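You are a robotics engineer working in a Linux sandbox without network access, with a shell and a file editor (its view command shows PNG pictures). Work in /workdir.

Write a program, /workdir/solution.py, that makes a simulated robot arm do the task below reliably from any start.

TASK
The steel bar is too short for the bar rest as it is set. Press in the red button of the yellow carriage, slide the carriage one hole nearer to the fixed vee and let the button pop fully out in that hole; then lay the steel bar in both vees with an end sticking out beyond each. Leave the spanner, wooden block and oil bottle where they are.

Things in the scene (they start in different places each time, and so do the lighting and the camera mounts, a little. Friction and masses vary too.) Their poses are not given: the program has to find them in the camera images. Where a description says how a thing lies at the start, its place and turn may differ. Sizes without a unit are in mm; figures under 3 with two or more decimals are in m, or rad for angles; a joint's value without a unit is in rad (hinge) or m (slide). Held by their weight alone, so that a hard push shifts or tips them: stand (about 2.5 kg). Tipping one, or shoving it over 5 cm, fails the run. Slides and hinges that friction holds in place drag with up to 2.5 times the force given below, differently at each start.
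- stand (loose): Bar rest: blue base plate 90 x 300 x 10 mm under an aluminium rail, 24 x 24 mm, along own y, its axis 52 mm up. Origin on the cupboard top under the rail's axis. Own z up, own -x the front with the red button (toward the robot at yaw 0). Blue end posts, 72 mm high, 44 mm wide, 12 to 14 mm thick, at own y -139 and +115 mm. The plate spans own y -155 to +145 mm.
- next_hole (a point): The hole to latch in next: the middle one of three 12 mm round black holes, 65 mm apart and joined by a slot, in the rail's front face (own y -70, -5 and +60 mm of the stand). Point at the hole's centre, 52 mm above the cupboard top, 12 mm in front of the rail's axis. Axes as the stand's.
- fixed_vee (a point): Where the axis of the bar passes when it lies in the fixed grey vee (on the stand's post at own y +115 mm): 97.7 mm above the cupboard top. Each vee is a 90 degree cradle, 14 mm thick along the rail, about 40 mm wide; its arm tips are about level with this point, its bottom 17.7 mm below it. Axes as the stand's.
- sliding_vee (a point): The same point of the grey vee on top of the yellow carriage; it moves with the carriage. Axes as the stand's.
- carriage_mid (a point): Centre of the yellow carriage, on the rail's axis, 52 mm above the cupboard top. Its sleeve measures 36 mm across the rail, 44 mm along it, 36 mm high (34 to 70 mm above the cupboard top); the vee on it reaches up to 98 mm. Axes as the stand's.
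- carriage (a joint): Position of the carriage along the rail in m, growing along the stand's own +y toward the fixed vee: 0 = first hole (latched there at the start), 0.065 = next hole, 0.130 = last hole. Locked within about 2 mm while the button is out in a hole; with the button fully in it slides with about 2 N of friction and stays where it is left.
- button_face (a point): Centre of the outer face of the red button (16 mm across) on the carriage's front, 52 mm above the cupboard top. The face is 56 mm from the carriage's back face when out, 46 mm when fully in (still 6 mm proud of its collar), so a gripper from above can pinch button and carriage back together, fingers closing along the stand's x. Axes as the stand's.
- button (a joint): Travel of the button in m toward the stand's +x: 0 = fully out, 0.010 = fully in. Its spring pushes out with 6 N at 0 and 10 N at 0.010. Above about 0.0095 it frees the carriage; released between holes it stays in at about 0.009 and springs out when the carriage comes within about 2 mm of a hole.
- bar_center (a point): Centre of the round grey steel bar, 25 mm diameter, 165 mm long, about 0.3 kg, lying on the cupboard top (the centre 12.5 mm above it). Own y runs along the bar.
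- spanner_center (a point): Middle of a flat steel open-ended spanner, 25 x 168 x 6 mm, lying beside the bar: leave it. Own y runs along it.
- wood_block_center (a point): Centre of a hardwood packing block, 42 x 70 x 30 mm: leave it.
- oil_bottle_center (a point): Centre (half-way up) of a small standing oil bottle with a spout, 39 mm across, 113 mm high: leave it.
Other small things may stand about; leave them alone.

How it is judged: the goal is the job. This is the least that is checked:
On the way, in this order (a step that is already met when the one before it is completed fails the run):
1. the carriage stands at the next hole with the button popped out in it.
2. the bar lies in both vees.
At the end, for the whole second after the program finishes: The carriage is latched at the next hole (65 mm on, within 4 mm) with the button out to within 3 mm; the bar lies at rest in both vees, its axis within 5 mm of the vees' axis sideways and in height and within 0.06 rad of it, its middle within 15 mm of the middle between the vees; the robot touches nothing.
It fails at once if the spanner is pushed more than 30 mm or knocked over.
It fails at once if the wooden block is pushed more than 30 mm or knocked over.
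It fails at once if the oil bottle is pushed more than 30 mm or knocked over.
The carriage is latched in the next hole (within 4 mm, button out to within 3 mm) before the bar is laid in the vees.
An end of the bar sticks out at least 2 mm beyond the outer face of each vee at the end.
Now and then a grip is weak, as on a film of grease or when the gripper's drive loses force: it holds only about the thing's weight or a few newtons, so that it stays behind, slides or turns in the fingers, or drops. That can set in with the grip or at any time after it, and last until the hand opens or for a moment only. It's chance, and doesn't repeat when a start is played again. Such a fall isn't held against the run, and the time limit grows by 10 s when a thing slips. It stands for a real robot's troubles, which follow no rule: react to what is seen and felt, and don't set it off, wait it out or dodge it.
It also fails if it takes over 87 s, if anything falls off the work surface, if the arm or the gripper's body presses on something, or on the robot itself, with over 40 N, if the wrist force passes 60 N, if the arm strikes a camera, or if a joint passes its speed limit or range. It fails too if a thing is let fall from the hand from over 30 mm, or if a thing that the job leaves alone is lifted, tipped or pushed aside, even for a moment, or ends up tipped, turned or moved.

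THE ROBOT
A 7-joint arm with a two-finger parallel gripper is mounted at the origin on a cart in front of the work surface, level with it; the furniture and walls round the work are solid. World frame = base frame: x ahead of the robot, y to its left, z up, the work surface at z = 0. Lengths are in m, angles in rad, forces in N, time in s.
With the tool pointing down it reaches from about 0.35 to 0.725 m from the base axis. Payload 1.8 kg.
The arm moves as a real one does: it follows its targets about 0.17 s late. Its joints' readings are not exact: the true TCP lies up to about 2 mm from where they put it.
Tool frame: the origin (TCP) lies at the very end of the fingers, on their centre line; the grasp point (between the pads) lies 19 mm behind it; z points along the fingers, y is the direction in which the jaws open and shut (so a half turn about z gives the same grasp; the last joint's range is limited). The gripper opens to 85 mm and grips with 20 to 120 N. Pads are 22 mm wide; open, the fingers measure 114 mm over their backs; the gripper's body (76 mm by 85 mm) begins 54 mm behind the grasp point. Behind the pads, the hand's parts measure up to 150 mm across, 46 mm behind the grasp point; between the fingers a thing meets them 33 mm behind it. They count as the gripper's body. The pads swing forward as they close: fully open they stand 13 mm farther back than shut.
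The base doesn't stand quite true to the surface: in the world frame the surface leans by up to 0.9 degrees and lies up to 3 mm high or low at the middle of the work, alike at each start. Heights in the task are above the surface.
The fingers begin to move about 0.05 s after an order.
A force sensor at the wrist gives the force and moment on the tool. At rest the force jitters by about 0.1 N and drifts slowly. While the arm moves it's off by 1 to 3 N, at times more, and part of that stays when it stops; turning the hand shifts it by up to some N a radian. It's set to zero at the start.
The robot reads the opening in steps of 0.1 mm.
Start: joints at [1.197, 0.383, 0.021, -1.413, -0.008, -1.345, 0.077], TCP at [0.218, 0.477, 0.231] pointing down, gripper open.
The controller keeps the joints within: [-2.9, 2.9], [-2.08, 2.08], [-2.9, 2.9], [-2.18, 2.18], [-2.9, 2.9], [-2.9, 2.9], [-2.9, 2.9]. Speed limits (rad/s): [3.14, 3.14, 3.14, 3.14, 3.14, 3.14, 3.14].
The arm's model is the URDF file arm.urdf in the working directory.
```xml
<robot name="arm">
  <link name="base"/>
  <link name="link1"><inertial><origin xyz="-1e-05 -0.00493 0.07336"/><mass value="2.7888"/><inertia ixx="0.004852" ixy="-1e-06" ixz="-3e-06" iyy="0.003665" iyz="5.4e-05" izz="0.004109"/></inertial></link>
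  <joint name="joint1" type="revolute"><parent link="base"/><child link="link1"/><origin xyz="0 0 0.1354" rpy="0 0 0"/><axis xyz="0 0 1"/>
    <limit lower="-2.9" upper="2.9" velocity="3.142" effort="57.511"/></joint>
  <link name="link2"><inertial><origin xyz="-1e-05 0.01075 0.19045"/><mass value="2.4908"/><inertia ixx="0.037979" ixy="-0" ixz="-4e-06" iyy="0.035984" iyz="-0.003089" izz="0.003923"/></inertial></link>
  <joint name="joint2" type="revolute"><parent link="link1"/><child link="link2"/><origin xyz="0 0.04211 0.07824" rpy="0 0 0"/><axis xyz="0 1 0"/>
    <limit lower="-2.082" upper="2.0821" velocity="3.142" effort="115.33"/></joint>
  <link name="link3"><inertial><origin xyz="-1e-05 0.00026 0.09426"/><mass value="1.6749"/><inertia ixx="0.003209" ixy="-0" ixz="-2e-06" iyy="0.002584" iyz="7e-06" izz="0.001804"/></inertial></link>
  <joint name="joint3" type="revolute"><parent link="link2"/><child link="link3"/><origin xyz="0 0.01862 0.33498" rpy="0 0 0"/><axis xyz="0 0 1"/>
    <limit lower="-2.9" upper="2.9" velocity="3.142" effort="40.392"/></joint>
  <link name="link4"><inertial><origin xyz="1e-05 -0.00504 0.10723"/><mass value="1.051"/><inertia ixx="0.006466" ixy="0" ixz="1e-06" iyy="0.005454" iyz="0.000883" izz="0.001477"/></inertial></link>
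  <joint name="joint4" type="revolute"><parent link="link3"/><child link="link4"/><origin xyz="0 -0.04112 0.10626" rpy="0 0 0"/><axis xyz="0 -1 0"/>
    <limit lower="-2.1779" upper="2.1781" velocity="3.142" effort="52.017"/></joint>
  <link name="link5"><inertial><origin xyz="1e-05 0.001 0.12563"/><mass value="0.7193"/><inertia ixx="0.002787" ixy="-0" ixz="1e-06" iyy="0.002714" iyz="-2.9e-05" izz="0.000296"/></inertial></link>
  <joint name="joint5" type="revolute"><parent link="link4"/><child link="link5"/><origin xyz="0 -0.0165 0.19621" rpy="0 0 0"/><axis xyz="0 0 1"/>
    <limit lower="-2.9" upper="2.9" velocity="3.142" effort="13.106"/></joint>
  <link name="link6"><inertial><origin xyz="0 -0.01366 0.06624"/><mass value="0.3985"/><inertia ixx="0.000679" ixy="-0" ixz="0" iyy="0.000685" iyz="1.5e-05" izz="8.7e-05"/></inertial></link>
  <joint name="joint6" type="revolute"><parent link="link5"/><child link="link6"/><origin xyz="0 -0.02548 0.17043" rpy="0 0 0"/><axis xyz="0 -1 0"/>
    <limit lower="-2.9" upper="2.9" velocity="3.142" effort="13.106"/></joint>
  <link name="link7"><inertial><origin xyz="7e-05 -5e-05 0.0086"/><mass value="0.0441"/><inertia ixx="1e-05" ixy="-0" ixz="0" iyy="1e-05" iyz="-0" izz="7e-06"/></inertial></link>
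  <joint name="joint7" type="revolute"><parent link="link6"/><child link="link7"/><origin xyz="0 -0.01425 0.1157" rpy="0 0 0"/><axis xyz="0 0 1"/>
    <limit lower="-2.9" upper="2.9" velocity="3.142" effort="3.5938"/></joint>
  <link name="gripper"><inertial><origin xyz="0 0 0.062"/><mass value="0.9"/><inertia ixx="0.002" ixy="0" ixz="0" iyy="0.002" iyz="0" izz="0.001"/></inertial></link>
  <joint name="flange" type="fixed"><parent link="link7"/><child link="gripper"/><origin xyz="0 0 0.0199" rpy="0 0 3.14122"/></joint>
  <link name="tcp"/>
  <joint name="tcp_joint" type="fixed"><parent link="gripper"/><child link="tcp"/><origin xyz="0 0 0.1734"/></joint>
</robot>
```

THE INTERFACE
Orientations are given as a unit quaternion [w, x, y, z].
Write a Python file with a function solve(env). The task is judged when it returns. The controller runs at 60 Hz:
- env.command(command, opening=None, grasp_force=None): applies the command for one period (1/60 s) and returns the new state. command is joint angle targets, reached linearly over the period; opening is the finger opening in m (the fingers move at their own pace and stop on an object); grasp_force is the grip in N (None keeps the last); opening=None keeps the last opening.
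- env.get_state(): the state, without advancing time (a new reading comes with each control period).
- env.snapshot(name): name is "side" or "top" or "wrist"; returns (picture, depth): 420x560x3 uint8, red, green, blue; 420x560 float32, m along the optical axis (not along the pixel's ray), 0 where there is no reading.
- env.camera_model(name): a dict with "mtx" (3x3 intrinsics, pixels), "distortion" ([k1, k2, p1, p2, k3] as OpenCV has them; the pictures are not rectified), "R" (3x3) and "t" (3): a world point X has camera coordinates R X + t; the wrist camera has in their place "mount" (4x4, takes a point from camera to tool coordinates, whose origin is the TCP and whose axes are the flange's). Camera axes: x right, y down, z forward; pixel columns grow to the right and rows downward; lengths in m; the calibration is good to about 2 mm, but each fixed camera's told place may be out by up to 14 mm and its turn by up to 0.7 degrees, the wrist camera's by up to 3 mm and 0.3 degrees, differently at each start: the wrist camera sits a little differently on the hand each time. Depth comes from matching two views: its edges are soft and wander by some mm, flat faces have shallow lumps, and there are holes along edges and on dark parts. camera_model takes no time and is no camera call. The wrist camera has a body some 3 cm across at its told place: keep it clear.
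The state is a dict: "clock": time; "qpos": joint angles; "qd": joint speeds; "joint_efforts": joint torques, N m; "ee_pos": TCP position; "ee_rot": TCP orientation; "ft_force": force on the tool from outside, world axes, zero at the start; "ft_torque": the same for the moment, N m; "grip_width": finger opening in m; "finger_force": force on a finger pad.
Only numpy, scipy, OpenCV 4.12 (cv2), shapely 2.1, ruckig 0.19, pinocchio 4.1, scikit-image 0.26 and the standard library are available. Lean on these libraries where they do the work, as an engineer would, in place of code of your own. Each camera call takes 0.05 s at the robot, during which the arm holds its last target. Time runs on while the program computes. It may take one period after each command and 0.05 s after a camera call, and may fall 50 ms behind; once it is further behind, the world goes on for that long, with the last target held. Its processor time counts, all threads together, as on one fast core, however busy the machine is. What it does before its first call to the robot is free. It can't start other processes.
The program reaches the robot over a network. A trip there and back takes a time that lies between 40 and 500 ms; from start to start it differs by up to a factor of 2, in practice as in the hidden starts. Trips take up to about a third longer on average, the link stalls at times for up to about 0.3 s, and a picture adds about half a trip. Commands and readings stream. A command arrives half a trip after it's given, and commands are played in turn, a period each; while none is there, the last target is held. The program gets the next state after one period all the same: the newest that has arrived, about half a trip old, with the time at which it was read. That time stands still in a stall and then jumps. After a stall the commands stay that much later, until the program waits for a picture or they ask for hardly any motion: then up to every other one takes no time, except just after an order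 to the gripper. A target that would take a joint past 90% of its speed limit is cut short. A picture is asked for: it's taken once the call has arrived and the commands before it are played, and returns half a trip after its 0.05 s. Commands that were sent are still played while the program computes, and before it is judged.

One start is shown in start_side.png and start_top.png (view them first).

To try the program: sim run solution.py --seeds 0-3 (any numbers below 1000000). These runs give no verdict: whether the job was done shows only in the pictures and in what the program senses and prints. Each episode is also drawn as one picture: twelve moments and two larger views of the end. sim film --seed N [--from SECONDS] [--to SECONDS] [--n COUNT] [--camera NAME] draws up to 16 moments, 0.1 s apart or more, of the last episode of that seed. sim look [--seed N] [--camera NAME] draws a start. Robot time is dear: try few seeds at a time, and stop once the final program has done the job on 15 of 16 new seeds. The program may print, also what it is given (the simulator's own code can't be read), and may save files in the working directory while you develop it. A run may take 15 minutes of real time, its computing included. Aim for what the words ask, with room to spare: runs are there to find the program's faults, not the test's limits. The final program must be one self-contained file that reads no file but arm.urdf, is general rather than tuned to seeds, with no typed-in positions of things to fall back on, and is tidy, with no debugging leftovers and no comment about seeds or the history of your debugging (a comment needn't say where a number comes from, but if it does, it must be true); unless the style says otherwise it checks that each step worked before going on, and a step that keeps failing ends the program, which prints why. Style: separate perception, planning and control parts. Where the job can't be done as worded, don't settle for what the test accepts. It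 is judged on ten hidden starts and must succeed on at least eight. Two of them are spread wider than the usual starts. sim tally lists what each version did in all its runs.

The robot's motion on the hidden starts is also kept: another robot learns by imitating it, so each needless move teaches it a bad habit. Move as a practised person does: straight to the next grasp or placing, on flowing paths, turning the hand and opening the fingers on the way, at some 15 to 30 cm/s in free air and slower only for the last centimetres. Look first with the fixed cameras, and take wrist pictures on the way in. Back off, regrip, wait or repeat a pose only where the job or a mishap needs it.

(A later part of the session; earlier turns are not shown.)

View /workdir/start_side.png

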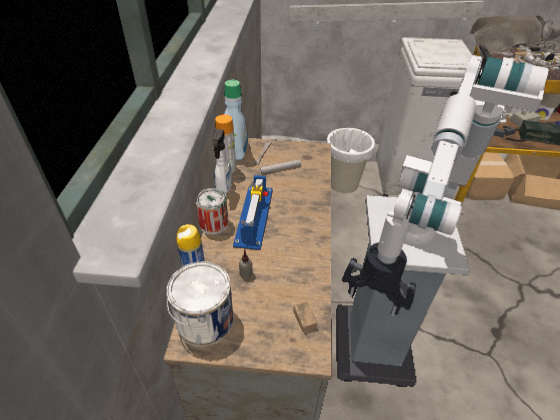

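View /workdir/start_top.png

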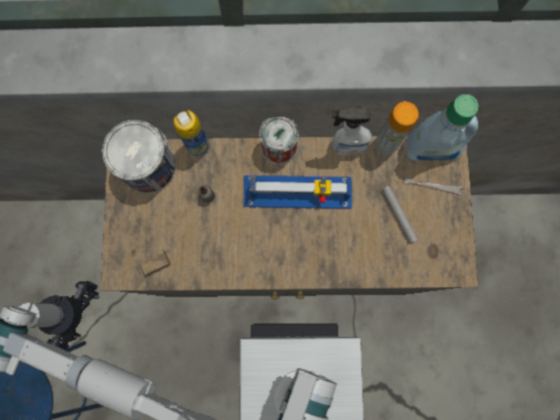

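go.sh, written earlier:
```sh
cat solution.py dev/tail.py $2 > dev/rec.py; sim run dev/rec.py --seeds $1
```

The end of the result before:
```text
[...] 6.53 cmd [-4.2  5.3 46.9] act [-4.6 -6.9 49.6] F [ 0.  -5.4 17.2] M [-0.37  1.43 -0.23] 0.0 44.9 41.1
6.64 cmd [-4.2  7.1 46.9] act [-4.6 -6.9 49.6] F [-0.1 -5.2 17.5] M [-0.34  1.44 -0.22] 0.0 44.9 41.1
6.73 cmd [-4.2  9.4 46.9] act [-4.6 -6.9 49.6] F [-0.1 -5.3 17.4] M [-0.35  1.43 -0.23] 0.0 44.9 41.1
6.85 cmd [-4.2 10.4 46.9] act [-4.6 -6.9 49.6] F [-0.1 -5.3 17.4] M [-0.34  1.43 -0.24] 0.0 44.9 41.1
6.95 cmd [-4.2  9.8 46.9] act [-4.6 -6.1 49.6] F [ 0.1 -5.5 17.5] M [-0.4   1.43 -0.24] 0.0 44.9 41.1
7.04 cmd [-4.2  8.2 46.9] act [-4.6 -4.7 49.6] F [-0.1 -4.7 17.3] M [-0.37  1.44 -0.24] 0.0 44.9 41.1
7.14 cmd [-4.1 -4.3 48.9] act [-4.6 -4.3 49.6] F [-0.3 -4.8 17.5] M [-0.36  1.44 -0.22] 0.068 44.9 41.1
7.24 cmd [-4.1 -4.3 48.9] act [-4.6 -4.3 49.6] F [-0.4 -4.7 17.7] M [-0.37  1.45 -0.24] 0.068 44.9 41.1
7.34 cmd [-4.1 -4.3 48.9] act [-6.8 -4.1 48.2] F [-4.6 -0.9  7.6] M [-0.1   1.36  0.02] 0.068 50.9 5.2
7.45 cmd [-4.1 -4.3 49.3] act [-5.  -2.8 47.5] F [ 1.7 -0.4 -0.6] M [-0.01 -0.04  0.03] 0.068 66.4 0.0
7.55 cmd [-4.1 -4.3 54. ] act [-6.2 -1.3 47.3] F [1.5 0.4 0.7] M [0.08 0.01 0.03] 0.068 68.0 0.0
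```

```bash
cd /workdir; PYTHONPATH=dev python3 - <<'E'
from ed import Ed
with Ed() as rep:
    def block(a,b,new):
        i=rep.s.index(a);j=rep.s.index(b,i);rep.s=rep.s[:i]+new+rep.s[j:]
    rep("import BSpline, CubicHermiteSpline","import BSpline")
    block("    def _joints_at_picture(","# ------------------------------------------------------------------- the job",'''    def _joints_at_picture(self, before, after):
        """The arm is still settling, so interpolate between the readings on either side of the picture."""
        whole = self.link_delay + self.EXPOSURE
        left_then, left_after = np.exp(-np.array([self.link_delay * 2 / 3, whole]) / self.SETTLING)
        share = (left_then - left_after) / (1 - left_after)
        return share * np.array(before["qpos"]) + (1 - share) * np.array(after["qpos"])


''')
    rep("    SERVO_LAG, EXPOSURE = 0.17, 0.05\n","    SERVO_LAG, SETTLING, EXPOSURE = 0.17, 0.10, 0.05\n")
E
python3 dev/pf.py 6
cat > dev/fault.py <<'E'
_F={}
def FAULT(s,q,o,f):
    st=s.env.get_state();t=st['clock'];w=st['grip_width'];p=st['ee_pos'];j=getattr(s,'job',None)
    if j is None or j.stand is None: return q,o,f
    L=to_local(j.stand.pose,p);bar=.02<w<.027 and o==0;car=.043<w<.046 and o==0
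    trig={'slide':(car and L[1]>-.05,.05,.2),'early':(car,.058,.5),'lift':(bar and st['finger_force']>30 and np.linalg.norm(q-s.log[-1][0])>2e-3,.03,.5),
          'mid':(bar and p[2]>.1,.04,.3),'over':(bar and L[1]>0 and p[2]>.1,.04,.3),'near':(bar and L[1]>-.17 and p[2]>.1,.04,.3)}
    for k in MODES:
        c,op,dur=trig[k]
        if c and k not in _F: _F[k]=t;print('FAULT',k,t)
        if k in _F and t<_F[k]+dur and o==0: o=op
    return q,o,f
E
mk(){ (cat dev/fault.py; echo "MODES=$1") > dev/f.py; }
mk "['slide','lift']"; sh dev/go.sh 10 dev/f.py; mk "['early','mid']"; sh dev/go.sh 11-12 dev/f.py;  mk "['over']"; sh dev/go.sh 13 dev/f.py; mk "['near']"; sh dev/go.sh 14 dev/f.py
```

```text
494490.pkl [[0.9, 0.4, -1.3, 2.1, 2.9, -0.7], [1.1, 0.4, -1.5, 1.1, 2.2, 1.4]] [ 1.3 56.4 96.3]
054517.pkl [[1.9, -2.9, -0.4, -0.8, 1.4, 0.3], [1.3, -1.5, -0.2, -0.6, 1.3, -0.8]] [ 1.4 53.9 96.5]
796907.pkl [[-0.4, 1.6, -1.4, 9.1, -0.9, -1.0], [0.1, 1.1, -0.9, 6.6, -1.7, 1.9]] [ 0.  56.1 97. ]
810250.pkl [[0.8, -0.5, -1.4, 7.2, -0.9, 0.3], [1.0, 1.3, -1.4, 4.7, -2.6, 2.4]] [ 0.7 55.8 96.7]
970105.pkl [[-1.0, -4.5, -1.0, -1.2, 1.9, -6.0], [-0.7, -3.9, -0.8, -2.1, 1.2, -5.1]] [-0.4 52.2 96.8]
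910140.pkl [[1.6, -3.9, -0.4, -8.1, 0.3, -0.0], [0.1, -4.4, -1.0, -4.5, 2.5, -0.3]] [ 0.5 51.2 96.2]
seed 10: ran (27.95 s, 0.31 s of it while the program computed)
  peaks (forces smoothed over 0.04 s; joint_speed as a share of its limit): {'wrist_N': 17.3, 'joint_speed': 0.53}
  printed:
      3.2 s  carriage -0.3 mm along, button 0.6 mm in
    FAULT slide 5.95
      6.4 s  the grip on the carriage slipped
      8.2 s  carriage 55.9 mm along, button 8.8 mm in
     12.7 s  the button sprang out in the next hole
    FAULT lift 16.7667
     17.8 s  the bar slipped out of the fingers
     18.5 s  the bar is off its seat: -19.6 mm across, -345.8 mm along, -83.4 mm up, 0.511 rad askew
     19.9 s  the bar is off its seat: -22.7 mm across, -350.9 mm along, -82.7 mm up, 0.513 rad askew
     26.5 s  the bar lies in both vees: -0.1 mm across, 1.3 mm along, 0.3 mm up, 0.003 rad askew
    data/run_1799220303023197321.pkl
seed 10 drawn, picture: /workdir/pics/film_34_10.png
1 run
seed 11: ran (19.54 s, 0.45 s of it while the program computed)
  peaks (forces smoothed over 0.04 s; joint_speed as a share of its limit): {'wrist_N': 25.69, 'joint_speed': 0.37}
  printed:
      2.8 s  carriage -0.8 mm along, button 0.8 mm in
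    FAULT early 4.6083
      5.0 s  the grip on the carriage slipped
      6.7 s  carriage 0.1 mm along, button 0.6 mm in
     10.7 s  the button sprang out in the next hole
    FAULT mid 15.7167
     16.8 s  the bar slipped out of the fingers
     17.9 s  the bar is off its seat: 235.6 mm across, 46.5 mm along, -84.0 mm up, 0.334 rad askew
    Stopped there is no room or reach for a grip on the bar
    data/run_1799220344372577268.pkl
seed 12: ran (53.23 s, 0.56 s of it while the program computed)
  peaks (forces smoothed over 0.04 s; joint_speed as a share of its limit): {'wrist_N': 21.25, 'joint_speed': 0.32}
  printed:
      2.9 s  carriage -0.6 mm along, button 0.2 mm in
    FAULT early 4.475
      4.7 s  the grip on the carriage slipped
      6.1 s  carriage -0.5 mm along, button 0.3 mm in
     10.2 s  the button sprang out in the next hole
    Stopped the wrist camera gets no full view of the bar lying still
    data/run_1799220389474958931.pkl
seed 11 drawn, picture: /workdir/pics/film_36_11.png
seed 12 drawn, picture: /workdir/pics/film_36_12.png
2 run
seed 13: ran (19.46 s, 0.16 s of it while the program computed)
  peaks (forces smoothed over 0.04 s; joint_speed as a share of its limit): {'wrist_N': 16.36, 'joint_speed': 0.4}
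  printed:
      3.1 s  carriage 0.3 mm along, button 0.4 mm in
      8.2 s  carriage 64.8 mm along, button 0.9 mm in
    FAULT over 15.2167
     15.8 s  no clear view of the held bar; going by how it was picked up
     18.0 s  the bar lies in both vees: -0.0 mm across, -4.9 mm along, -0.2 mm up, 0.002 rad askew
    data/run_1799220425236762019.pkl
seed 13 drawn, picture: /workdir/pics/film_37_13.png
1 run
seed 14: ran (45.4 s, 0.8 s of it while the program computed)
  peaks (forces smoothed over 0.04 s; joint_speed as a share of its limit): {'wrist_N': 16.42, 'joint_speed': 0.33}
  printed:
      3.4 s  carriage -1.3 mm along, button 0.4 mm in
      7.0 s  the button sprang out in the next hole
    Stopped the wrist camera gets no full view of the bar lying still
    data/run_1799220500333866354.pkl
seed 14 drawn, picture: /workdir/pics/film_38_14.png
1 run
```

```bash
cd /workdir; cat > dev/bv.py <<'E'
from lib import *
ims=[]
for a in sys.argv[1:]:
    f,i=a.split(':');d=load(glob.glob('data/run_*%s.pkl'%f)[0]);v,h,g,im=wview(d,int(i))
    mask = v.valid & v.grey() & (v.height > 0.009) & (v.height < 0.125) & (v.depth > 0.165)
    mask[mask] = ~g.covers(v.points[mask], 0.003)
    o=im[...,::-1].copy()
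    for blob in blobs(grown(shrunk(mask & v.smooth, 3), 3), 400)[:6]:
        o[blob,1]=255;l=fit_cylinder(v.points[shrunk(blob,3)],v.eye)
        print(a,blob.sum(),None if l is None else (l.centre.round(3),l.axis.round(2),bar_extent(v,mask,l).round(3)))
    print(measure_bar(v,g),h.translation)
    ims.append(np.vstack([im[...,::-1],o]))
cv2.imwrite('pics/m.png',np.hstack(ims))
E
python3 dev/bv.py 958931:3 866354:2 577268:-1
```

View /workdir/pics/m.png

```bash
cd /workdir; sim film --seed 11 --from 15.3 --to 19.5 --n 12 --camera top; python3 dev/log.py data/run_1799220425236762019.pkl 6.6 7.4 1;python3 dev/log.py data/run_1799220425236762019.pkl 15.1 17 3
```

```text
958931:3 5551 (array([ 0.42 , -0.424,  0.005]), array([-0.99, -0.13, -0.02]), array([-0.135,  0.094]))
(None, False) [ 0.41156459 -0.42086127  0.1080295 ]
866354:2 5625 None
866354:2 5323 (array([ 0.533, -0.233,  0.008]), array([-0.94, -0.34, -0.02]), array([-0.139,  0.095]))
866354:2 1982 None
866354:2 1044 None
866354:2 685 (array([ 0.664, -0.17 ,  0.047]), array([ 0.06, -0.33,  0.94]), array([-0.044,  0.017]))
(None, False) [ 0.52876126 -0.23246464  0.11197611]
577268:-1 2387 None
577268:-1 1788 (array([0.368, 0.367, 0.016]), array([-0.12, -0.99,  0.  ]), array([-0.04 ,  0.332]))
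577268:-1 1583 (array([0.731, 0.182, 0.015]), array([-0.  ,  1.  ,  0.05]), array([-0.099,  0.057]))
577268:-1 1414 None
577268:-1 1386 (array([0.505, 0.038, 0.016]), array([-0.92, -0.4 ,  0.05]), array([-0.239,  0.05 ]))
577268:-1 778 (array([0.664, 0.279, 0.075]), array([ 0.05, -0.82,  0.56]), array([-0.035,  0.026]))
(Bar(centre=array([0.73157677, 0.1609179 , 0.01371564]), axis=array([-0.00484716,  0.99858577,  0.05294312])), True) [0.49329477 0.1930101  0.13205767]
```

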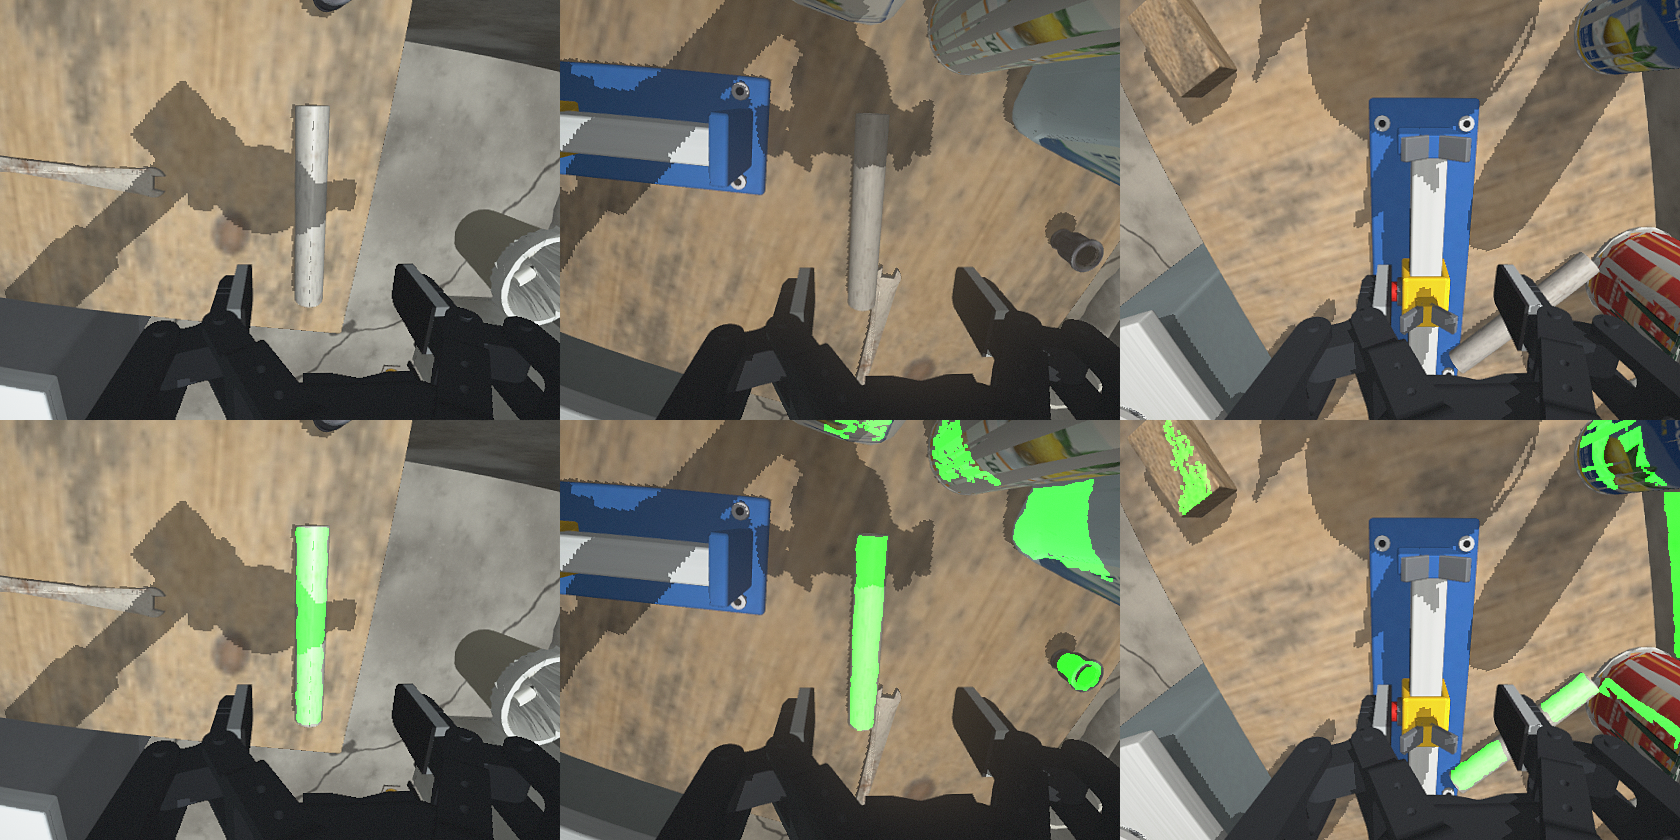

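```text
picture: /workdir/pics/part_0_11.png
6.60 cmd [-5.  -5.9 49. ] act [-4.9 -5.3 49.7] F [-3.1 -3.4 14.8] M [-0.3   1.72 -0.03] 0.068 44.9 39.7
6.61 cmd [-5.  -5.9 49. ] act [-5.  -5.3 49.7] F [-3.  -3.3 14.9] M [-0.31  1.72 -0.02] 0.068 44.9 39.7
6.62 cmd [-5.  -5.9 49. ] act [-5.  -5.2 49.7] F [-3.  -3.4 14.8] M [-0.3   1.71 -0.03] 0.068 44.9 39.7
6.64 cmd [-5.  -5.9 49. ] act [-5.  -5.1 49.7] F [-3.2 -3.3 14.8] M [-0.3   1.73 -0.03] 0.068 44.9 39.7
6.67 cmd [-5.  -5.9 49. ] act [-5.  -5.  49.7] F [-3.1 -3.4 14.6] M [-0.3   1.72 -0.03] 0.068 44.9 39.7
6.68 cmd [-5.  -5.9 49. ] act [-5.  -4.9 49.7] F [-3.3 -3.6 14.7] M [-0.3   1.73 -0.03] 0.068 44.9 39.7
6.70 cmd [-5.  -5.9 49. ] act [-5.  -4.8 49.7] F [-3.1 -3.3 14.8] M [-0.3   1.71 -0.03] 0.068 44.9 39.8
6.72 cmd [-5.  -5.9 49. ] act [-5.  -4.8 49.7] F [-3.3 -3.4 14.7] M [-0.3   1.7  -0.03] 0.068 44.9 39.8
6.73 cmd [-5.  -5.9 49. ] act [-5.  -4.8 49.7] F [-3.3 -3.1 15.3] M [-0.32  1.7  -0.04] 0.068 44.9 39.7
6.76 cmd [-5.  -5.9 49. ] act [-5.  -4.7 49.7] F [-3.1 -2.4 16.6] M [-0.25  1.61 -0.02] 0.068 44.9 39.8
6.78 cmd [-5.  -5.9 49. ] act [-5.2 -4.7 49.3] F [-3.  -2.1 11.8] M [-0.29  1.06 -0.01] 0.068 46.4 7.8
6.78 cmd [-5.  -5.9 49. ] act [-5.5 -4.7 49.2] F [-4.  -1.9 12.2] M [-0.24  1.31  0.02] 0.068 47.3 6.8
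6.78 cmd [-5.  -5.9 49. ] act [-5.5 -4.7 49.2] F [-4.  -1.9 12.2] M [-0.24  1.31  0.02] 0.068 47.3 6.8
6.78 cmd [-5.  -5.9 49. ] act [-5.5 -4.7 49.2] F [-4.  -1.9 12.2] M [-0.24  1.31  0.02] 0.068 47.3 6.8
6.78 cmd [-5.  -5.9 49. ] act [-5.5 -4.7 49.2] F [-4.  -1.9 12.2] M [-0.24  1.31  0.02] 0.068 47.3 6.8
6.78 cmd [-5.  -5.9 49. ] act [-5.5 -4.7 49.2] F [-4.  -1.9 12.2] M [-0.24  1.31  0.02] 0.068 47.3 6.8
6.78 cmd [-5.  -5.9 49. ] act [-5.5 -4.7 49.2] F [-4.  -1.9 12.2] M [-0.24  1.31  0.02] 0.068 47.3 6.8
6.78 cmd [-5.  -5.9 49. ] act [-5.5 -4.7 49.2] F [-4.  -1.9 12.2] M [-0.24  1.31  0.02] 0.068 47.3 6.8
6.78 cmd [-5.  -5.9 49. ] act [-5.5 -4.7 49.2] F [-4.  -1.9 12.2] M [-0.24  1.31  0.02] 0.068 47.3 6.8
6.78 cmd [-5.  -5.9 49. ] act [-5.5 -4.7 49.2] F [-4.  -1.9 12.2] M [-0.24  1.31  0.02] 0.068 47.3 6.8
6.92 cmd [-5.  -5.9 49. ] act [-4.1 -4.7 47. ] F [ 1.2  0.  -1.9] M [-0.01  0.13  0.01] 0.068 67.2 1.5
6.94 cmd [-5.  -5.9 49. ] act [-4.1 -4.7 47.1] F [0.3 0.5 1.3] M [0.01 0.01 0.01] 0.068 67.7 0.0
6.97 cmd [-5.  -5.9 49.2] act [-4.2 -4.9 46.8] F [ 0.3 -0.5  0.1] M [-0.02  0.01  0.01] 0.068 68.0 0.0
6.99 cmd [-5.  -5.9 49.4] act [-4.3 -4.9 46.8] F [ 0.7 -0.4  0.1] M [-0.01 -0.01  0.02] 0.068 68.0 0.0
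7.01 cmd [-5.  -5.9 49.7] act [-4.4 -5.  46.9] F [ 1.  -0.3  0.4] M [0.01 0.   0.01] 0.068 68.0 0.0
7.03 cmd [-5.  -5.9 50.2] act [-4.4 -5.2 46.9] F [ 1.  -0.5  1.1] M [0.01 0.01 0.02] 0.068 68.0 0.0
7.04 cmd [-5.  -5.9 50.9] act [-4.3 -5.5 47. ] F [ 1.1 -1.1  0.7] M [-0.02  0.    0.03] 0.068 68.0 0.0
7.06 cmd [-5.  -5.9 51.7] act [-4.3 -5.7 47. ] F [ 1.3 -0.9  0.8] M [-0.02 -0.01  0.03] 0.068 68.0 0.0
7.07 cmd [-5.  -5.9 52.8] act [-4.3 -5.8 47. ] F [ 1.1 -0.8  0.5] M [-0.02 -0.02  0.02] 0.068 68.0 0.0
7.08 cmd [-5.  -5.9 54.1] act [-4.3 -5.8 47. ] F [ 1.2 -0.3  0.3] M [-0.01 -0.02  0.03] 0.068 68.0 0.0
7.10 cmd [-5.  -5.9 55.6] act [-4.4 -5.7 47. ] F [ 0.9 -0.1  0.2] M [ 0.   -0.    0.02] 0.068 68.0 0.0
7.11 cmd [-5.  -5.9 57.4] act [-4.4 -5.8 47. ] F [ 1.  -0.   0.5] M [0.01 0.01 0.02] 0.068 68.0 0.0
7.12 cmd [-5.  -5.9 59.4] act [-4.4 -5.8 47.1] F [ 0.7 -0.1  0.3] M [-0.    0.01  0.02] 0.068 68.0 0.0
7.13 cmd [-5.  -5.9 61.7] act [-4.5 -6.  47.2] F [ 0.7 -0.1  0.5] M [0.   0.   0.03] 0.068 68.0 0.0
7.15 cmd [-5.  -5.9 64.2] act [-4.5 -6.1 47.3] F [ 0.9 -0.   0.6] M [-0.02 -0.    0.02] 0.068 68.0 0.0
7.18 cmd [-5.  -5.9 66.9] act [-4.4 -6.2 47.6] F [ 1.  -0.3  0.5] M [ 0.   -0.01  0.03] 0.068 68.0 0.0
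7.20 cmd [-5.1 -5.9 69.8] act [-4.5 -6.1 47.7] F [ 0.9 -0.2  0.7] M [ 0.01 -0.    0.02] 0.068 68.0 0.0
7.22 cmd [-5.1 -5.9 72.8] act [-4.5 -6.1 47.8] F [ 0.6 -0.1  0.5] M [ 0.   -0.    0.02] 0.068 68.0 0.0
7.24 cmd [-5.1 -5.9 76. ] act [-4.5 -6.  47.9] F [ 0.6 -0.   0.7] M [-0.    0.01  0.02] 0.068 68.0 0.0
7.26 cmd [-5.1 -5.9 79.2] act [-4.5 -6.  48.1] F [ 0.7 -0.1  0.8] M [-0.   -0.01  0.01] 0.068 68.0 0.0
7.27 cmd [-5.1 -5.9 82.6] act [-4.5 -6.  48.1] F [ 0.7 -0.3  0.7] M [-0.01 -0.01  0.01] 0.068 68.0 0.0
7.28 cmd [-5.1 -5.9 86. ] act [-4.5 -5.9 48.2] F [ 0.7 -0.2  0.6] M [ 0.01 -0.    0.02] 0.068 68.0 0.0
7.30 cmd [-5.1 -5.9 89.4] act [-4.6 -5.9 48.3] F [ 0.8 -0.1  0.7] M [ 0.   -0.    0.02] 0.068 68.0 0.0
7.32 cmd [-5.1 -5.9 92.8] act [-4.6 -5.9 48.4] F [ 0.6 -0.3  0.4] M [-0.01 -0.01  0.02] 0.068 68.0 0.0
7.33 cmd [-5.1 -5.9 96.2] act [-4.7 -5.9 48.6] F [ 0.8 -0.4  0.5] M [ 0.   -0.01  0.02] 0.068 68.0 0.0
7.35 cmd [-5.1 -5.9 99.7] act [-4.8 -5.9 48.8] F [ 0.8 -0.5  0.6] M [ 0.   -0.02  0.02] 0.068 68.0 0.0
7.38 cmd [ -5.1  -5.9 103. ] act [-5.  -5.9 49.1] F [ 0.8 -0.7  0.8] M [-0.01 -0.02  0.01] 0.068 68.0 0.0
7.39 cmd [ -5.1  -5.9 106.3] act [-5.2 -5.9 49.5] F [ 0.8 -0.5  0.6] M [ 0.   -0.02  0.01] 0.068 68.0 0.0
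15.13 cmd [  1.   55.8 133.1] act [-19.1 -14.4 140.2] F [ 3.1  0.8 -1.9] M [-0.   -0.02 -0.09] 0.0 23.1 50.5
15.17 cmd [  0.9  55.6 133.1] act [-16.7  -5.5 139.5] F [ 2.4  1.1 -1.3] M [ 0.03 -0.01 -0.08] 0.0 23.1 50.5
15.23 cmd [  0.9  55.5 133.1] act [-12.   11.5 138. ] F [ 2.3  0.9 -1.4] M [ 0.05 -0.01 -0.09] 0.04 23.1 50.6
15.28 cmd [  0.9  55.5 133.1] act [ -9.1  21.2 137.1] F [ 4.5  1.3 -1.9] M [ 0.1  -0.09 -0.08] 0.04 23.1 50.6
15.32 cmd [  0.9  55.5 133.1] act [ -7.   29.4 136.3] F [ 2.9  1.  -1.7] M [ 0.08 -0.02 -0.08] 0.04 23.1 50.6
15.37 cmd [  0.9  55.5 133.1] act [ -5.   37.6 135.4] F [ 3.7  2.1 -1.1] M [ 0.08 -0.03 -0.11] 0.04 23.1 50.6
15.87 cmd [  0.8  55.5 132.7] act [  1.4  54.1 133.8] F [3.1 0.7 0.3] M [-0.   -0.01 -0.09] 0.0 40.0 0.0
15.92 cmd [  0.7  55.4 131.2] act [  1.4  54.1 133.7] F [3.1 0.7 0.4] M [ 0.   -0.01 -0.08] 0.0 40.0 0.0
15.97 cmd [  0.4  55.4 128.1] act [  1.3  54.2 133.5] F [3.1 0.8 0.3] M [-0.   -0.   -0.08] 0.0 40.0 0.0
16.02 cmd [  0.1  55.3 123.3] act [  1.2  54.6 133.4] F [3.2 0.8 0.7] M [-0.   -0.   -0.08] 0.0 36.4 0.0
16.06 cmd [ -0.3  55.2 118. ] act [  1.1  54.8 133.3] F [3.3 0.6 0.4] M [-0.01 -0.   -0.09] 0.0 31.7 0.0
16.11 cmd [ -0.4  55.1 112.5] act [  1.1  55.  133. ] F [3.2 0.6 0.8] M [-0.01 -0.01 -0.08] 0.0 24.2 0.0
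16.17 cmd [ -0.4  55.1 112.5] act [  1.   55.  132.1] F [ 3.5 -0.2  0.5] M [ 0.    0.   -0.09] 0.0 15.5 0.0
16.22 cmd [ -0.4  55.1 108.5] act [  1.2  55.2 130.4] F [2.8 0.2 0.8] M [-0.    0.   -0.07] 0.0 8.0 0.0
16.27 cmd [ -0.5  55.1 106. ] act [  1.7  55.4 127.3] F [2.9 0.4 0.6] M [-0.   -0.02 -0.08] 0.0 1.0 0.0
16.32 cmd [ -0.5  55.1 104.7] act [  1.9  55.8 122.9] F [3.  0.8 0.2] M [ 0.01 -0.02 -0.09] 0.0 0.0 0.0
16.37 cmd [ -0.5  55.1 104.2] act [  1.5  56.1 118.3] F [ 3.2  0.5 -0.3] M [ 0.02 -0.01 -0.08] 0.0 0.0 0.0
16.42 cmd [ -0.5  55.1 104.2] act [  1.  56. 115.] F [ 2.3  0.6 -0. ] M [ 0.02  0.   -0.08] 0.0 0.0 0.0
16.46 cmd [ -0.5  55.1 104.2] act [  0.7  55.8 112.5] F [3.7 1.1 0.6] M [ 0.02 -0.01 -0.1 ] 0.0 0.0 0.0
16.52 cmd [ -0.5  55.1 104.2] act [  0.3  55.7 109.5] F [2.2 1.7 9.1] M [ 0.16 -0.01 -0.08] 0.052 0.0 7.1
16.53 cmd [ -0.5  55.1 104.2] act [  0.4  55.7 109.6] F [2.7 1.7 6.4] M [ 0.12  0.12 -0.08] 0.052 0.0 2.3
16.62 cmd [ -0.5  55.1 104.2] act [  0.4  55.7 109.4] F [ 1.1  1.2 13.1] M [ 0.12  0.38 -0.1 ] 0.052 0.0 6.3
16.66 cmd [ -0.5  55.1 104.2] act [  0.8  55.7 109.4] F [ 1.2  1.7 14.4] M [ 0.14  0.09 -0.1 ] 0.052 1.4 7.0
16.72 cmd [ -0.5  55.1 104.2] act [  4.8  55.7 109.7] F [ 6.8  2.6 11.5] M [ 0.29 -0.53 -0.08] 0.052 9.5 5.2
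16.77 cmd [ -0.5  55.1 104.2] act [  4.9  54.9 109.2] F [ 4.4 -0.2  7.8] M [-0.02 -0.19 -0.08] 0.052 17.0 2.4
16.82 cmd [ -0.5  55.1 104.2] act [  1.5  56.2 105.7] F [ 2.6  1.3 -1. ] M [ 0.08  0.03 -0.08] 0.052 25.8 0.0
16.88 cmd [ -0.5  55.1 104.2] act [ -0.5  54.  104.6] F [ 3.   0.1 -0.2] M [-0.03  0.02 -0.08] 0.052 33.3 0.0
16.90 cmd [ -0.5  55.1 104.6] act [ -0.4  53.1 104.5] F [ 3.8 -0.9  0.9] M [-0.1  -0.03 -0.09] 0.052 37.0 0.0
16.97 cmd [ -0.5  55.1 106.1] act [ -0.   54.  104.1] F [3.5 0.8 0.4] M [ 0.06  0.01 -0.1 ] 0.052 46.9 0.0
```

```bash
cd /workdir; PYTHONPATH=dev python3 - <<'E'
from ed import Ed
with Ed() as rep:
    def block(a,b,new):
        i=rep.s.index(a);j=rep.s.index(b,i);rep.s=rep.s[:i]+new+rep.s[j:]
    rep('''    return axis(fit.x) if np.percentile(abs(fit.fun), 70) < 0.0015 else None
''','''    x, y, _ = to_local(start, points).T
    arc = np.ptp(np.percentile(np.arctan2(x - fit.x[0], fit.x[1] - y), [3, 97]))
    return axis(fit.x) if np.percentile(abs(fit.fun), 70) < 0.0015 and arc > 1.2 else None
''')
    block("def bar_extent(","def measure_bar(",'''def bar_extent(view, mask, line):
    """The span along the line of the bar's surface points; things that merely lie in line are left out."""
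    along, radial = line.coordinates(view.points[mask])
    along = np.sort(along[abs(radial - BAR_RADIUS) < 0.002])
    stops = np.searchsorted(along, along + BAR_LENGTH + 0.008)
    first = np.argmax(np.where(along <= 0, stops - np.arange(len(along)), 0))
    return np.percentile(along[first:stops[first]], [0.3, 99.7])


''')
    rep('''state["finger_force"] > 1.5 and state["grip_width"] > 0.053]''','''state["finger_force"] > 2.0 and 0.053 < state["grip_width"] < 0.060]''')
    rep('''        return self.robot.width < self.BAR_WIDTH - 0.005''','''        return not self.bar_gripped()''')
    rep('''        robot.follow(planner.descent(robot.pose, goal, 0.02), speed=0.15, creep=0.012, force_limit=12.0,
                     abort=self.bar_lost)
        robot.hold(robot.SERVO_LAG / 2)
''','''        if not robot.follow(planner.descent(robot.pose, goal, 0.02), speed=0.15, creep=0.012, force_limit=12.0,
                            abort=self.bar_lost):
            robot.hold(robot.SERVO_LAG / 2)
''')
E
cat > dev/allbar.py <<'E'
from lib import *
import solution
for f in sorted(glob.glob('data/run_*'))[1:]:
    d=load(f);o=[]
    for i,p in enumerate(d['pics']):
        if p[0]!='wrist' or i<2 or i>9:continue
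        v,h,g,im=wview(d,i)
        if .02<p[2]['grip_width']<.027:
            b=measure_held_bar(v,h,g);o.append('H'+('-' if b is None else str((b.moved(h.inverse()).centre*1e3).round(1))))
        else:
            b,w=measure_bar(v,g);o.append('-' if b is None else ('W' if w else 'p')+str((b.centre*1e3).round().astype(int)))
    print(f[-10:-4],' '.join(o))
E
python3 dev/allbar.py
```

View /workdir/pics/part_0_11.png

```text
581235 - W[ 348 -361    5] H[ 1.4 -0.3 -8.3] W[503 102  95]
833291 - W[ 351 -358    5]
334306 p[662 306  58] W[ 529 -336    7]
225375 p[732 151  18] p[ 411 -191    5] p[ 403 -178    6] p[731 145  18] p[731 144  19]
942010 W[450 -96   7] p[432 -59   7] W[450 -94   7] W[449 -92   7] W[449 -93   7]
938373 p[731 154  20] W[ 447 -265    7] H[-2.  -0.2 -8.5] W[528  92  95]
938589 W[451 -95   8] W[452 -95   8] H[-1.1 -0.1 -8.5] W[495 124  95]
737164 - W[ 351 -358    5] H[-1.7 -0.4 -8.6] W[502 101  95]
951016 p[661 305  60] W[ 528 -337    7] H[-0.4  0.1 -8.2] W[508 261  95]
494490 W[ 448 -220    6] H[-0.1 -0.  -8.7] W[539 123  95]
054517 W[ 404 -222    6] H[-1.2  0.2 -7.6] W[494 229  95]
796907 W[ 515 -411    5] H[-0.1  0.3 -8.7] W[534  95  95]
810250 W[ 459 -383    6] H[-0.5 -0.2 -8.9] W[526 221  96]
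970105 W[ 435 -231    6] H[-1.1  0.1 -8.7] W[428 192  94]
910140 W[ 468 -134    7] H[ 0.1  0.4 -8.7] W[546 215  96]
197321 - W[ 434 -278    6] W[ 433 -270    6] W[ 428 -274    6] H[ 0.3 -0.5 -8.6] W[535  62  96]
577268 p[449 -84   6] W[ 421 -142    7] W[556  59  14]
958931 p[730 -90  17] W[ 409 -426    5] W[ 409 -425    5] W[ 408 -425    5]
762019 - W[ 418 -273    6] W[537 143  95] W[537 144  95]
866354 W[ 523 -236    7] W[ 522 -236    8] W[ 523 -236    8]
```

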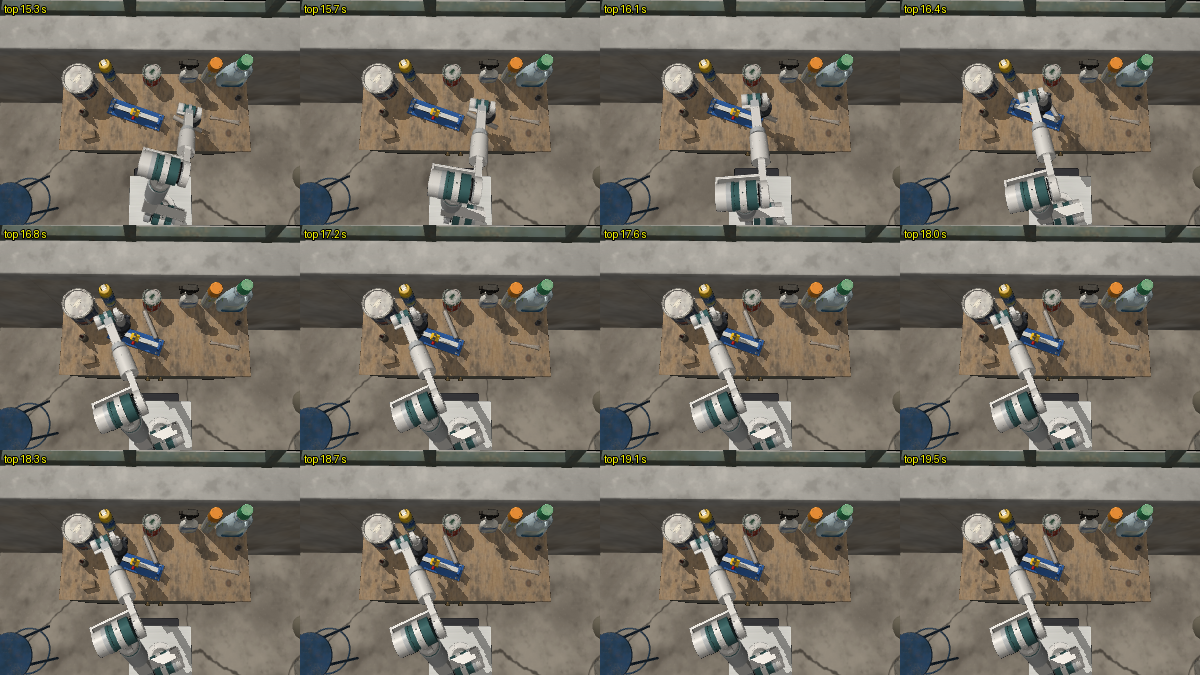

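```bash
cd /workdir; PYTHONPATH=dev python3 - <<'E'
from ed import Ed
with Ed() as rep:
    rep("def measure_bar(view, stand):","def measure_bar(view, stand, scenery):")
    rep('''    best, longest = None, 0.05
    for blob in blobs(grown(shrunk(mask & view.smooth, 3), 3), 400)[:6]:
''','''    scenery = KDTree(scenery)
    best, longest = None, 0.05
    for blob in blobs(grown(shrunk(mask & view.smooth, 3), 3), 400)[:10]:
        if np.median(scenery.query(view.points[blob][::50])[0]) < 0.015:
            continue
''')
    rep("from scipy.optimize import least_squares\n","from scipy.optimize import least_squares\nfrom scipy.spatial import KDTree\n")
    rep("measure_bar(view, self.stand)","measure_bar(view, self.stand, self.planner.scene)")
    rep("def find_bar(view, stand):","def find_bar(view, stand):")
E
mk(){ (cat dev/fault.py; echo "MODES=$1") > dev/f.py; }
mk "['mid']"; sh dev/go.sh 11-12 dev/f.py; mk "['near']"; sh dev/go.sh 14-16 dev/f.py
```

```text
seed 11: ran (20.45 s, 0.35 s of it while the program computed)
  peaks (forces smoothed over 0.04 s; joint_speed as a share of its limit): {'wrist_N': 24.53, 'joint_speed': 0.24}
  printed:
      2.8 s  carriage -0.7 mm along, button 0.8 mm in
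      7.8 s  the button sprang out in the next hole
    FAULT mid 12.725
     13.1 s  the bar slipped out of the fingers
    Stopped the bar is lost from sight
    data/run_1799220731892936989.pkl
seed 12: ran (26.6 s, 0.65 s of it while the program computed)
  peaks (forces smoothed over 0.04 s; joint_speed as a share of its limit): {'wrist_N': 20.5, 'joint_speed': 0.24}
  printed:
      3.1 s  carriage -0.7 mm along, button 0.5 mm in
      7.8 s  the button sprang out in the next hole
    FAULT mid 13.6167
     14.1 s  the bar slipped out of the fingers
     14.5 s  the bar is off its seat: 8.2 mm across, -375.2 mm along, -80.4 mm up, 0.759 rad askew
     18.4 s  the bar is off its seat: 60.6 mm across, -441.6 mm along, -80.4 mm up, 0.758 rad askew
     25.2 s  the bar lies in both vees: -0.1 mm across, 1.4 mm along, 0.3 mm up, 0.003 rad askew
    data/run_1799220740017202377.pkl
seed 11 drawn, picture: /workdir/pics/film_40_11.png
seed 12 drawn, picture: /workdir/pics/film_40_12.png
2 run
seed 14: ran (19.45 s, 0.42 s of it while the program computed)
  peaks (forces smoothed over 0.04 s; joint_speed as a share of its limit): {'wrist_N': 16.67, 'joint_speed': 0.64}
  printed:
      3.3 s  carriage -1.2 mm along, button 0.4 mm in
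      7.0 s  the button sprang out in the next hole
    FAULT near 12.2833
     12.8 s  the bar slipped out of the fingers
     13.2 s  the bar is off its seat: -133.4 mm across, -122.5 mm along, -85.5 mm up, 0.649 rad askew
    Stopped the bar is lost from sight
    data/run_1799220766993150839.pkl
seed 15: ran (19.67 s, 0.45 s of it while the program computed)
  peaks (forces smoothed over 0.04 s; joint_speed as a share of its limit): {'wrist_N': 22.76, 'joint_speed': 0.3}
  printed:
      3.0 s  carriage -0.3 mm along, button 0.6 mm in
      7.7 s  the button sprang out in the next hole
    FAULT near 13.5667
     14.1 s  the bar slipped out of the fingers
     14.8 s  the bar is off its seat: 109.6 mm across, -137.6 mm along, -85.6 mm up, 0.461 rad askew
     16.5 s  the bar is off its seat: 108.5 mm across, -139.0 mm along, -84.2 mm up, 0.461 rad askew
    Stopped there is no room or reach for a way to the next place
    data/run_1799220769713563572.pkl
seed 16: ran (25.75 s, 1.13 s of it while the program computed)
  peaks (forces smoothed over 0.04 s; joint_speed as a share of its limit): {'wrist_N': 19.72, 'joint_speed': 0.42}
  printed:
      3.0 s  carriage -0.2 mm along, button 0.9 mm in
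      6.9 s  the button sprang out in the next hole
    FAULT near 13.45
     14.0 s  the bar slipped out of the fingers
     17.8 s  the bar is off its seat: 148.5 mm across, -126.7 mm along, -83.8 mm up, 0.519 rad askew
     24.3 s  the bar lies in both vees: 0.7 mm across, -0.0 mm along, 0.2 mm up, 0.002 rad askew
    data/run_1799220776729597730.pkl
seed 14 drawn, picture: /workdir/pics/film_43_14.png
seed 15 drawn, picture: /workdir/pics/film_43_15.png
seed 16 drawn, picture: /workdir/pics/film_43_16.png
3 run
```

```bash
cd /workdir; sim film --seed 14 --from 12.3 --to 17 --n 12 --camera top; python3 - <<'E'
import cv2,numpy as np
a=[cv2.imread('pics/'+n)[675:] for n in('film_40_11.png','film_43_14.png','film_43_15.png')]
cv2.imwrite('pics/m.png',np.vstack(a))
E
```

View /workdir/pics/m.png

```text
picture: /workdir/pics/part_1_14.png
```

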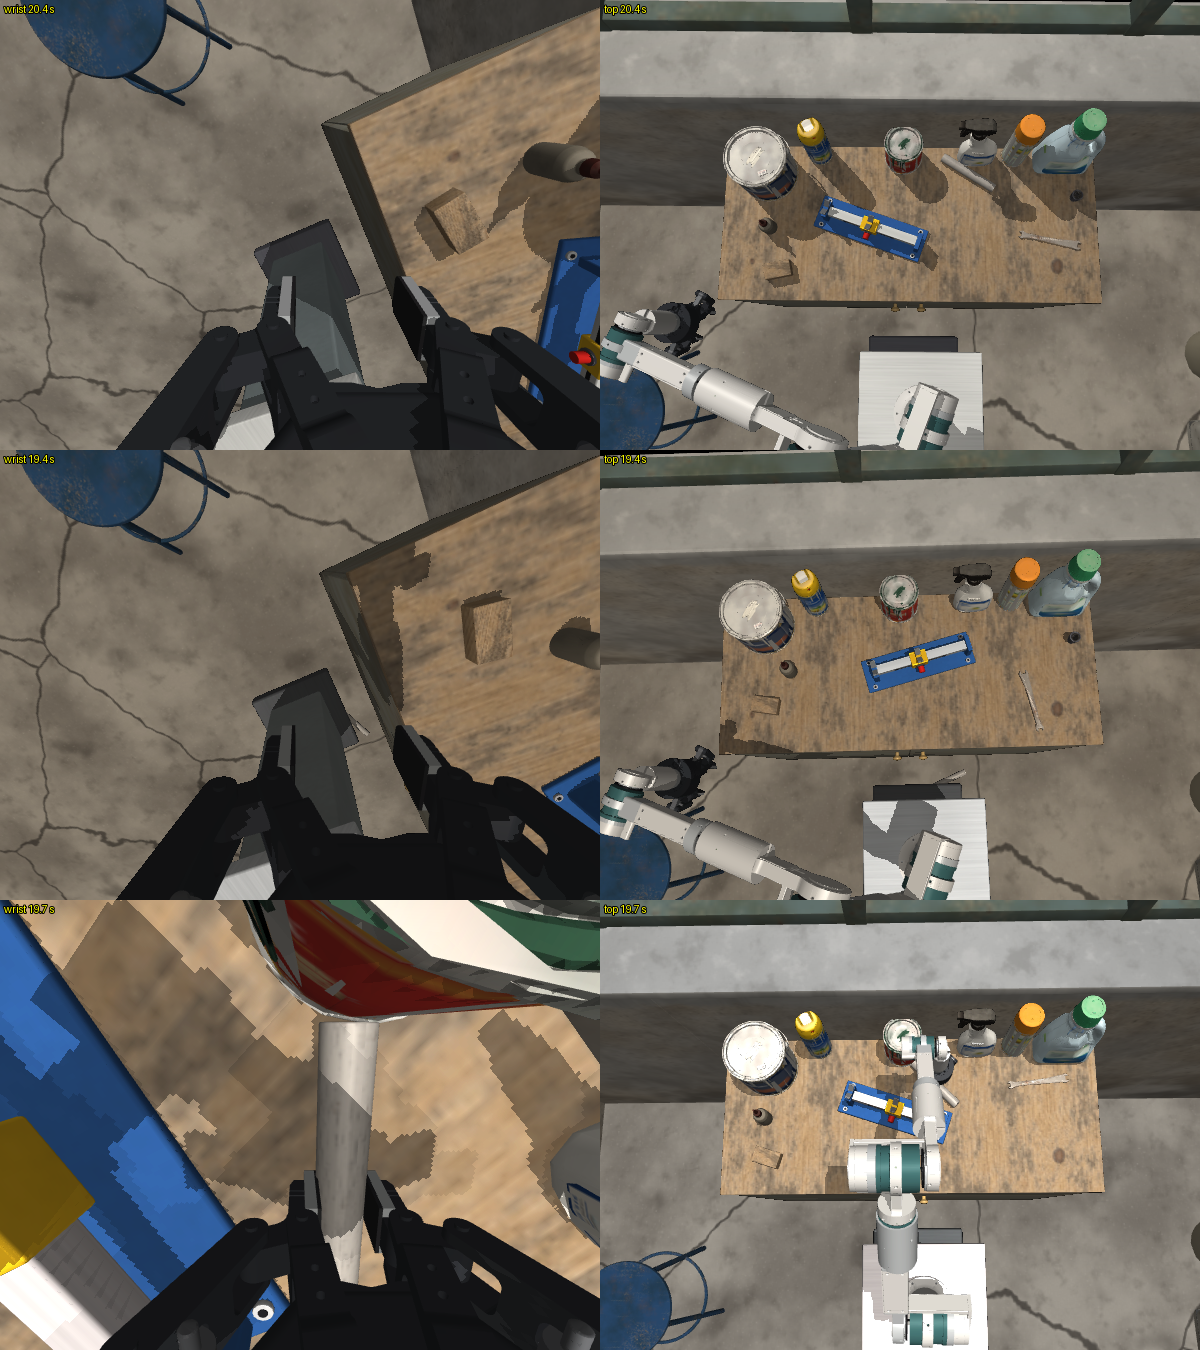

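```bash
cd /workdir; PYTHONPATH=dev python3 - <<'E'
from ed import Ed
with Ed() as rep:
    def block(a,b,new):
        i=rep.s.index(a);j=rep.s.index(b,i);rep.s=rep.s[:i]+new+rep.s[j:]
    rep("def find_bar(view, stand):","def find_bar(view, stand, scenery):")
    rep('''    mask[mask] = ~stand.covers(points, 0.008) & (abs(np.hypot(*points[:, :2].T) - 0.55) < 0.3)
''','''    mask[mask] = (~stand.covers(points, 0.008) & (abs(np.hypot(*points[:, :2].T) - 0.55) < 0.3)
                  & np.isinf(KDTree(scenery).query(points, distance_upper_bound=0.011)[0]))
''')
    rep("self.bar = find_bar(view, self.stand)","self.bar = find_bar(view, self.stand, self.planner.scene)")
    block("    def search_bar(","    def bar_is_seated",'''    def search_bar(self):
        """Find the bar with the overhead camera, swinging the arm aside if it hides it."""
        if not self.spot_bar():
            self.travel(self.planner.arm.forward(self.planner.home), Planner.BAR_OPENINGS[0])
            if not self.spot_bar():
                raise JobFailed("the bar is lost from sight")

    def spot_bar(self):
        bar = find_bar(self.robot.look_down(), self.stand, self.planner.scene)
        self.bar = bar or self.bar
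        return bar is not None

''')
    rep('''            if self.sight_bar()[1] and self.bar_is_seated():
                return
''','''            view, whole = self.sight_bar()
            if whole and self.bar_is_seated():
                return
            if view is None:
                self.spot_bar()
''')
    rep('''        for _ in range(self.TRIES):
            expected = self.bar''','''        for _ in range(2 * self.TRIES):
            expected = self.bar''')
    block("        def arc(extra_lift","    @staticmethod\n    def descent",'''        def arc(extra_lift, rise, pull_back):
            heights = sorted({0.0, *lifts, max(lifts, default=0.0) + extra_lift})
            poses = [shifted(start, -height * start.rotation[:, 2]) for height in heights]
            if extra_lift:
                poses[-1] = shifted(poses[-1], [-pull_back / 2, 0, 0])
            middle, ahead = straight.poses([0.65 * straight.length, 0.9 * straight.length])
            x, y, z = middle.translation
            z = max(z, goal.translation[2]) + rise * min(1, straight.length / 0.1)
            return Path(poses + [pin.SE3(ahead.rotation, np.array([x - pull_back, y, z])), goal])

        def room(path):
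            """Least clearance on the way, excusing what a tight spot at either end makes unavoidable."""
            distances = np.linspace(0, path.length, 3 + int(path.length / 0.035))[1:-1]
            gaps = np.array([self.clearance(pose, opening, obstacles, held) for pose in path.poses(distances)])
            possible = np.minimum(end_gaps[0] + 0.1 * distances, end_gaps[1] + 0.1 * (path.length - distances))
            excused = np.maximum(self.MARGIN - possible, 0) * (gaps > min(0, *end_gaps) - 0.003)
            return (gaps + excused).min()

        shapes = [(0, 0.015, 0), (0, 0.015, 0.04), (0.05, 0.03, 0), (0.05, 0.03, 0.05),
                  (0, 0.015, -0.04), (0.09, 0.08, 0.03), (0.09, 0.08, 0.10)]
        return self.first_clear((arc(*shape) for shape in shapes), room, self.MARGIN - 0.004,
                                "a way to the next place")

''')
    rep('''        stopped = robot.follow(planner.route(robot.pose, hover, robot.width, self.stand, held, (lift,)),
                               abort=self.bar_lost)''','''        path = planner.route(robot.pose, hover, robot.width, self.stand, held, (lift,))
        stopped = robot.follow(path, speed=self.CARRY_SPEED, abort=self.bar_lost)''')
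    rep("    PLACE_HOVER = 0.045\n","    CARRY_SPEED = 0.22\n    PLACE_HOVER = 0.045\n")
E
python3 dev/t_top.py | cut -c1-70 | head -4
mk(){ (cat dev/fault.py; echo "MODES=$1") > dev/f.py; }
mk "['mid']"; sh dev/go.sh 11 dev/f.py; mk "['near']"; sh dev/go.sh 14-15 dev/f.py
```

```text
0 [0.507 0.044 0.003] [ 0.351 -0.36   0.011] [-0.45 -0.89 -0.02] 6721 
1 [0.526 0.208 0.016] [ 0.537 -0.334  0.023] [-0.46 -0.89 -0.03] 6554 
2 [ 0.503  0.089 -0.007] [ 0.446 -0.079  0.003] [-0.46  0.89  0.02] 64
3 [0.532 0.025 0.004] [ 0.448 -0.275  0.017] [-0.43  0.9   0.01] 6424 
seed 11: ran (86.42 s, 1.74 s of it while the program computed)
  peaks (forces smoothed over 0.04 s; joint_speed as a share of its limit): {'wrist_N': 24.8, 'joint_speed': 0.32}
  printed:
      2.8 s  carriage -0.8 mm along, button 0.8 mm in
      7.3 s  the button sprang out in the next hole
    FAULT mid 12.225
     12.7 s  the bar slipped out of the fingers
     13.1 s  the bar is off its seat: 129.5 mm across, -255.4 mm along, -85.4 mm up, 0.478 rad askew
    Stopped the wrist camera gets no full view of the bar lying still
    data/run_1799220938362676481.pkl
seed 11 drawn, picture: /workdir/pics/film_44_11.png
1 run
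seed 14: ran (19.77 s, 0.37 s of it while the program computed)
  peaks (forces smoothed over 0.04 s; joint_speed as a share of its limit): {'wrist_N': 16.39, 'joint_speed': 0.37}
  printed:
      3.4 s  carriage -1.0 mm along, button 0.3 mm in
      7.1 s  the button sprang out in the next hole
    FAULT near 12.6417
     13.2 s  the bar slipped out of the fingers
    Stopped the bar is lost from sight
    data/run_1799220985263992004.pkl
seed 15: ran (41.93 s, 0.91 s of it while the program computed)
  peaks (forces smoothed over 0.04 s; joint_speed as a share of its limit): {'wrist_N': 22.55, 'joint_speed': 0.56}
  printed:
      3.0 s  carriage -0.4 mm along, button 0.6 mm in
      7.5 s  the button sprang out in the next hole
    FAULT near 13.85
     14.4 s  the bar slipped out of the fingers
     14.9 s  the bar is off its seat: 94.6 mm across, -133.8 mm along, -80.4 mm up, 0.684 rad askew
     33.3 s  the bar is off its seat: 171.2 mm across, -202.2 mm along, -83.6 mm up, 0.633 rad askew
     40.5 s  the bar lies in both vees: -0.2 mm across, -0.3 mm along, -0.1 mm up, 0.002 rad askew
    data/run_1799221014625551083.pkl
seed 14 drawn, picture: /workdir/pics/film_46_14.png
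seed 15 drawn, picture: /workdir/pics/film_46_15.png
2 run
```

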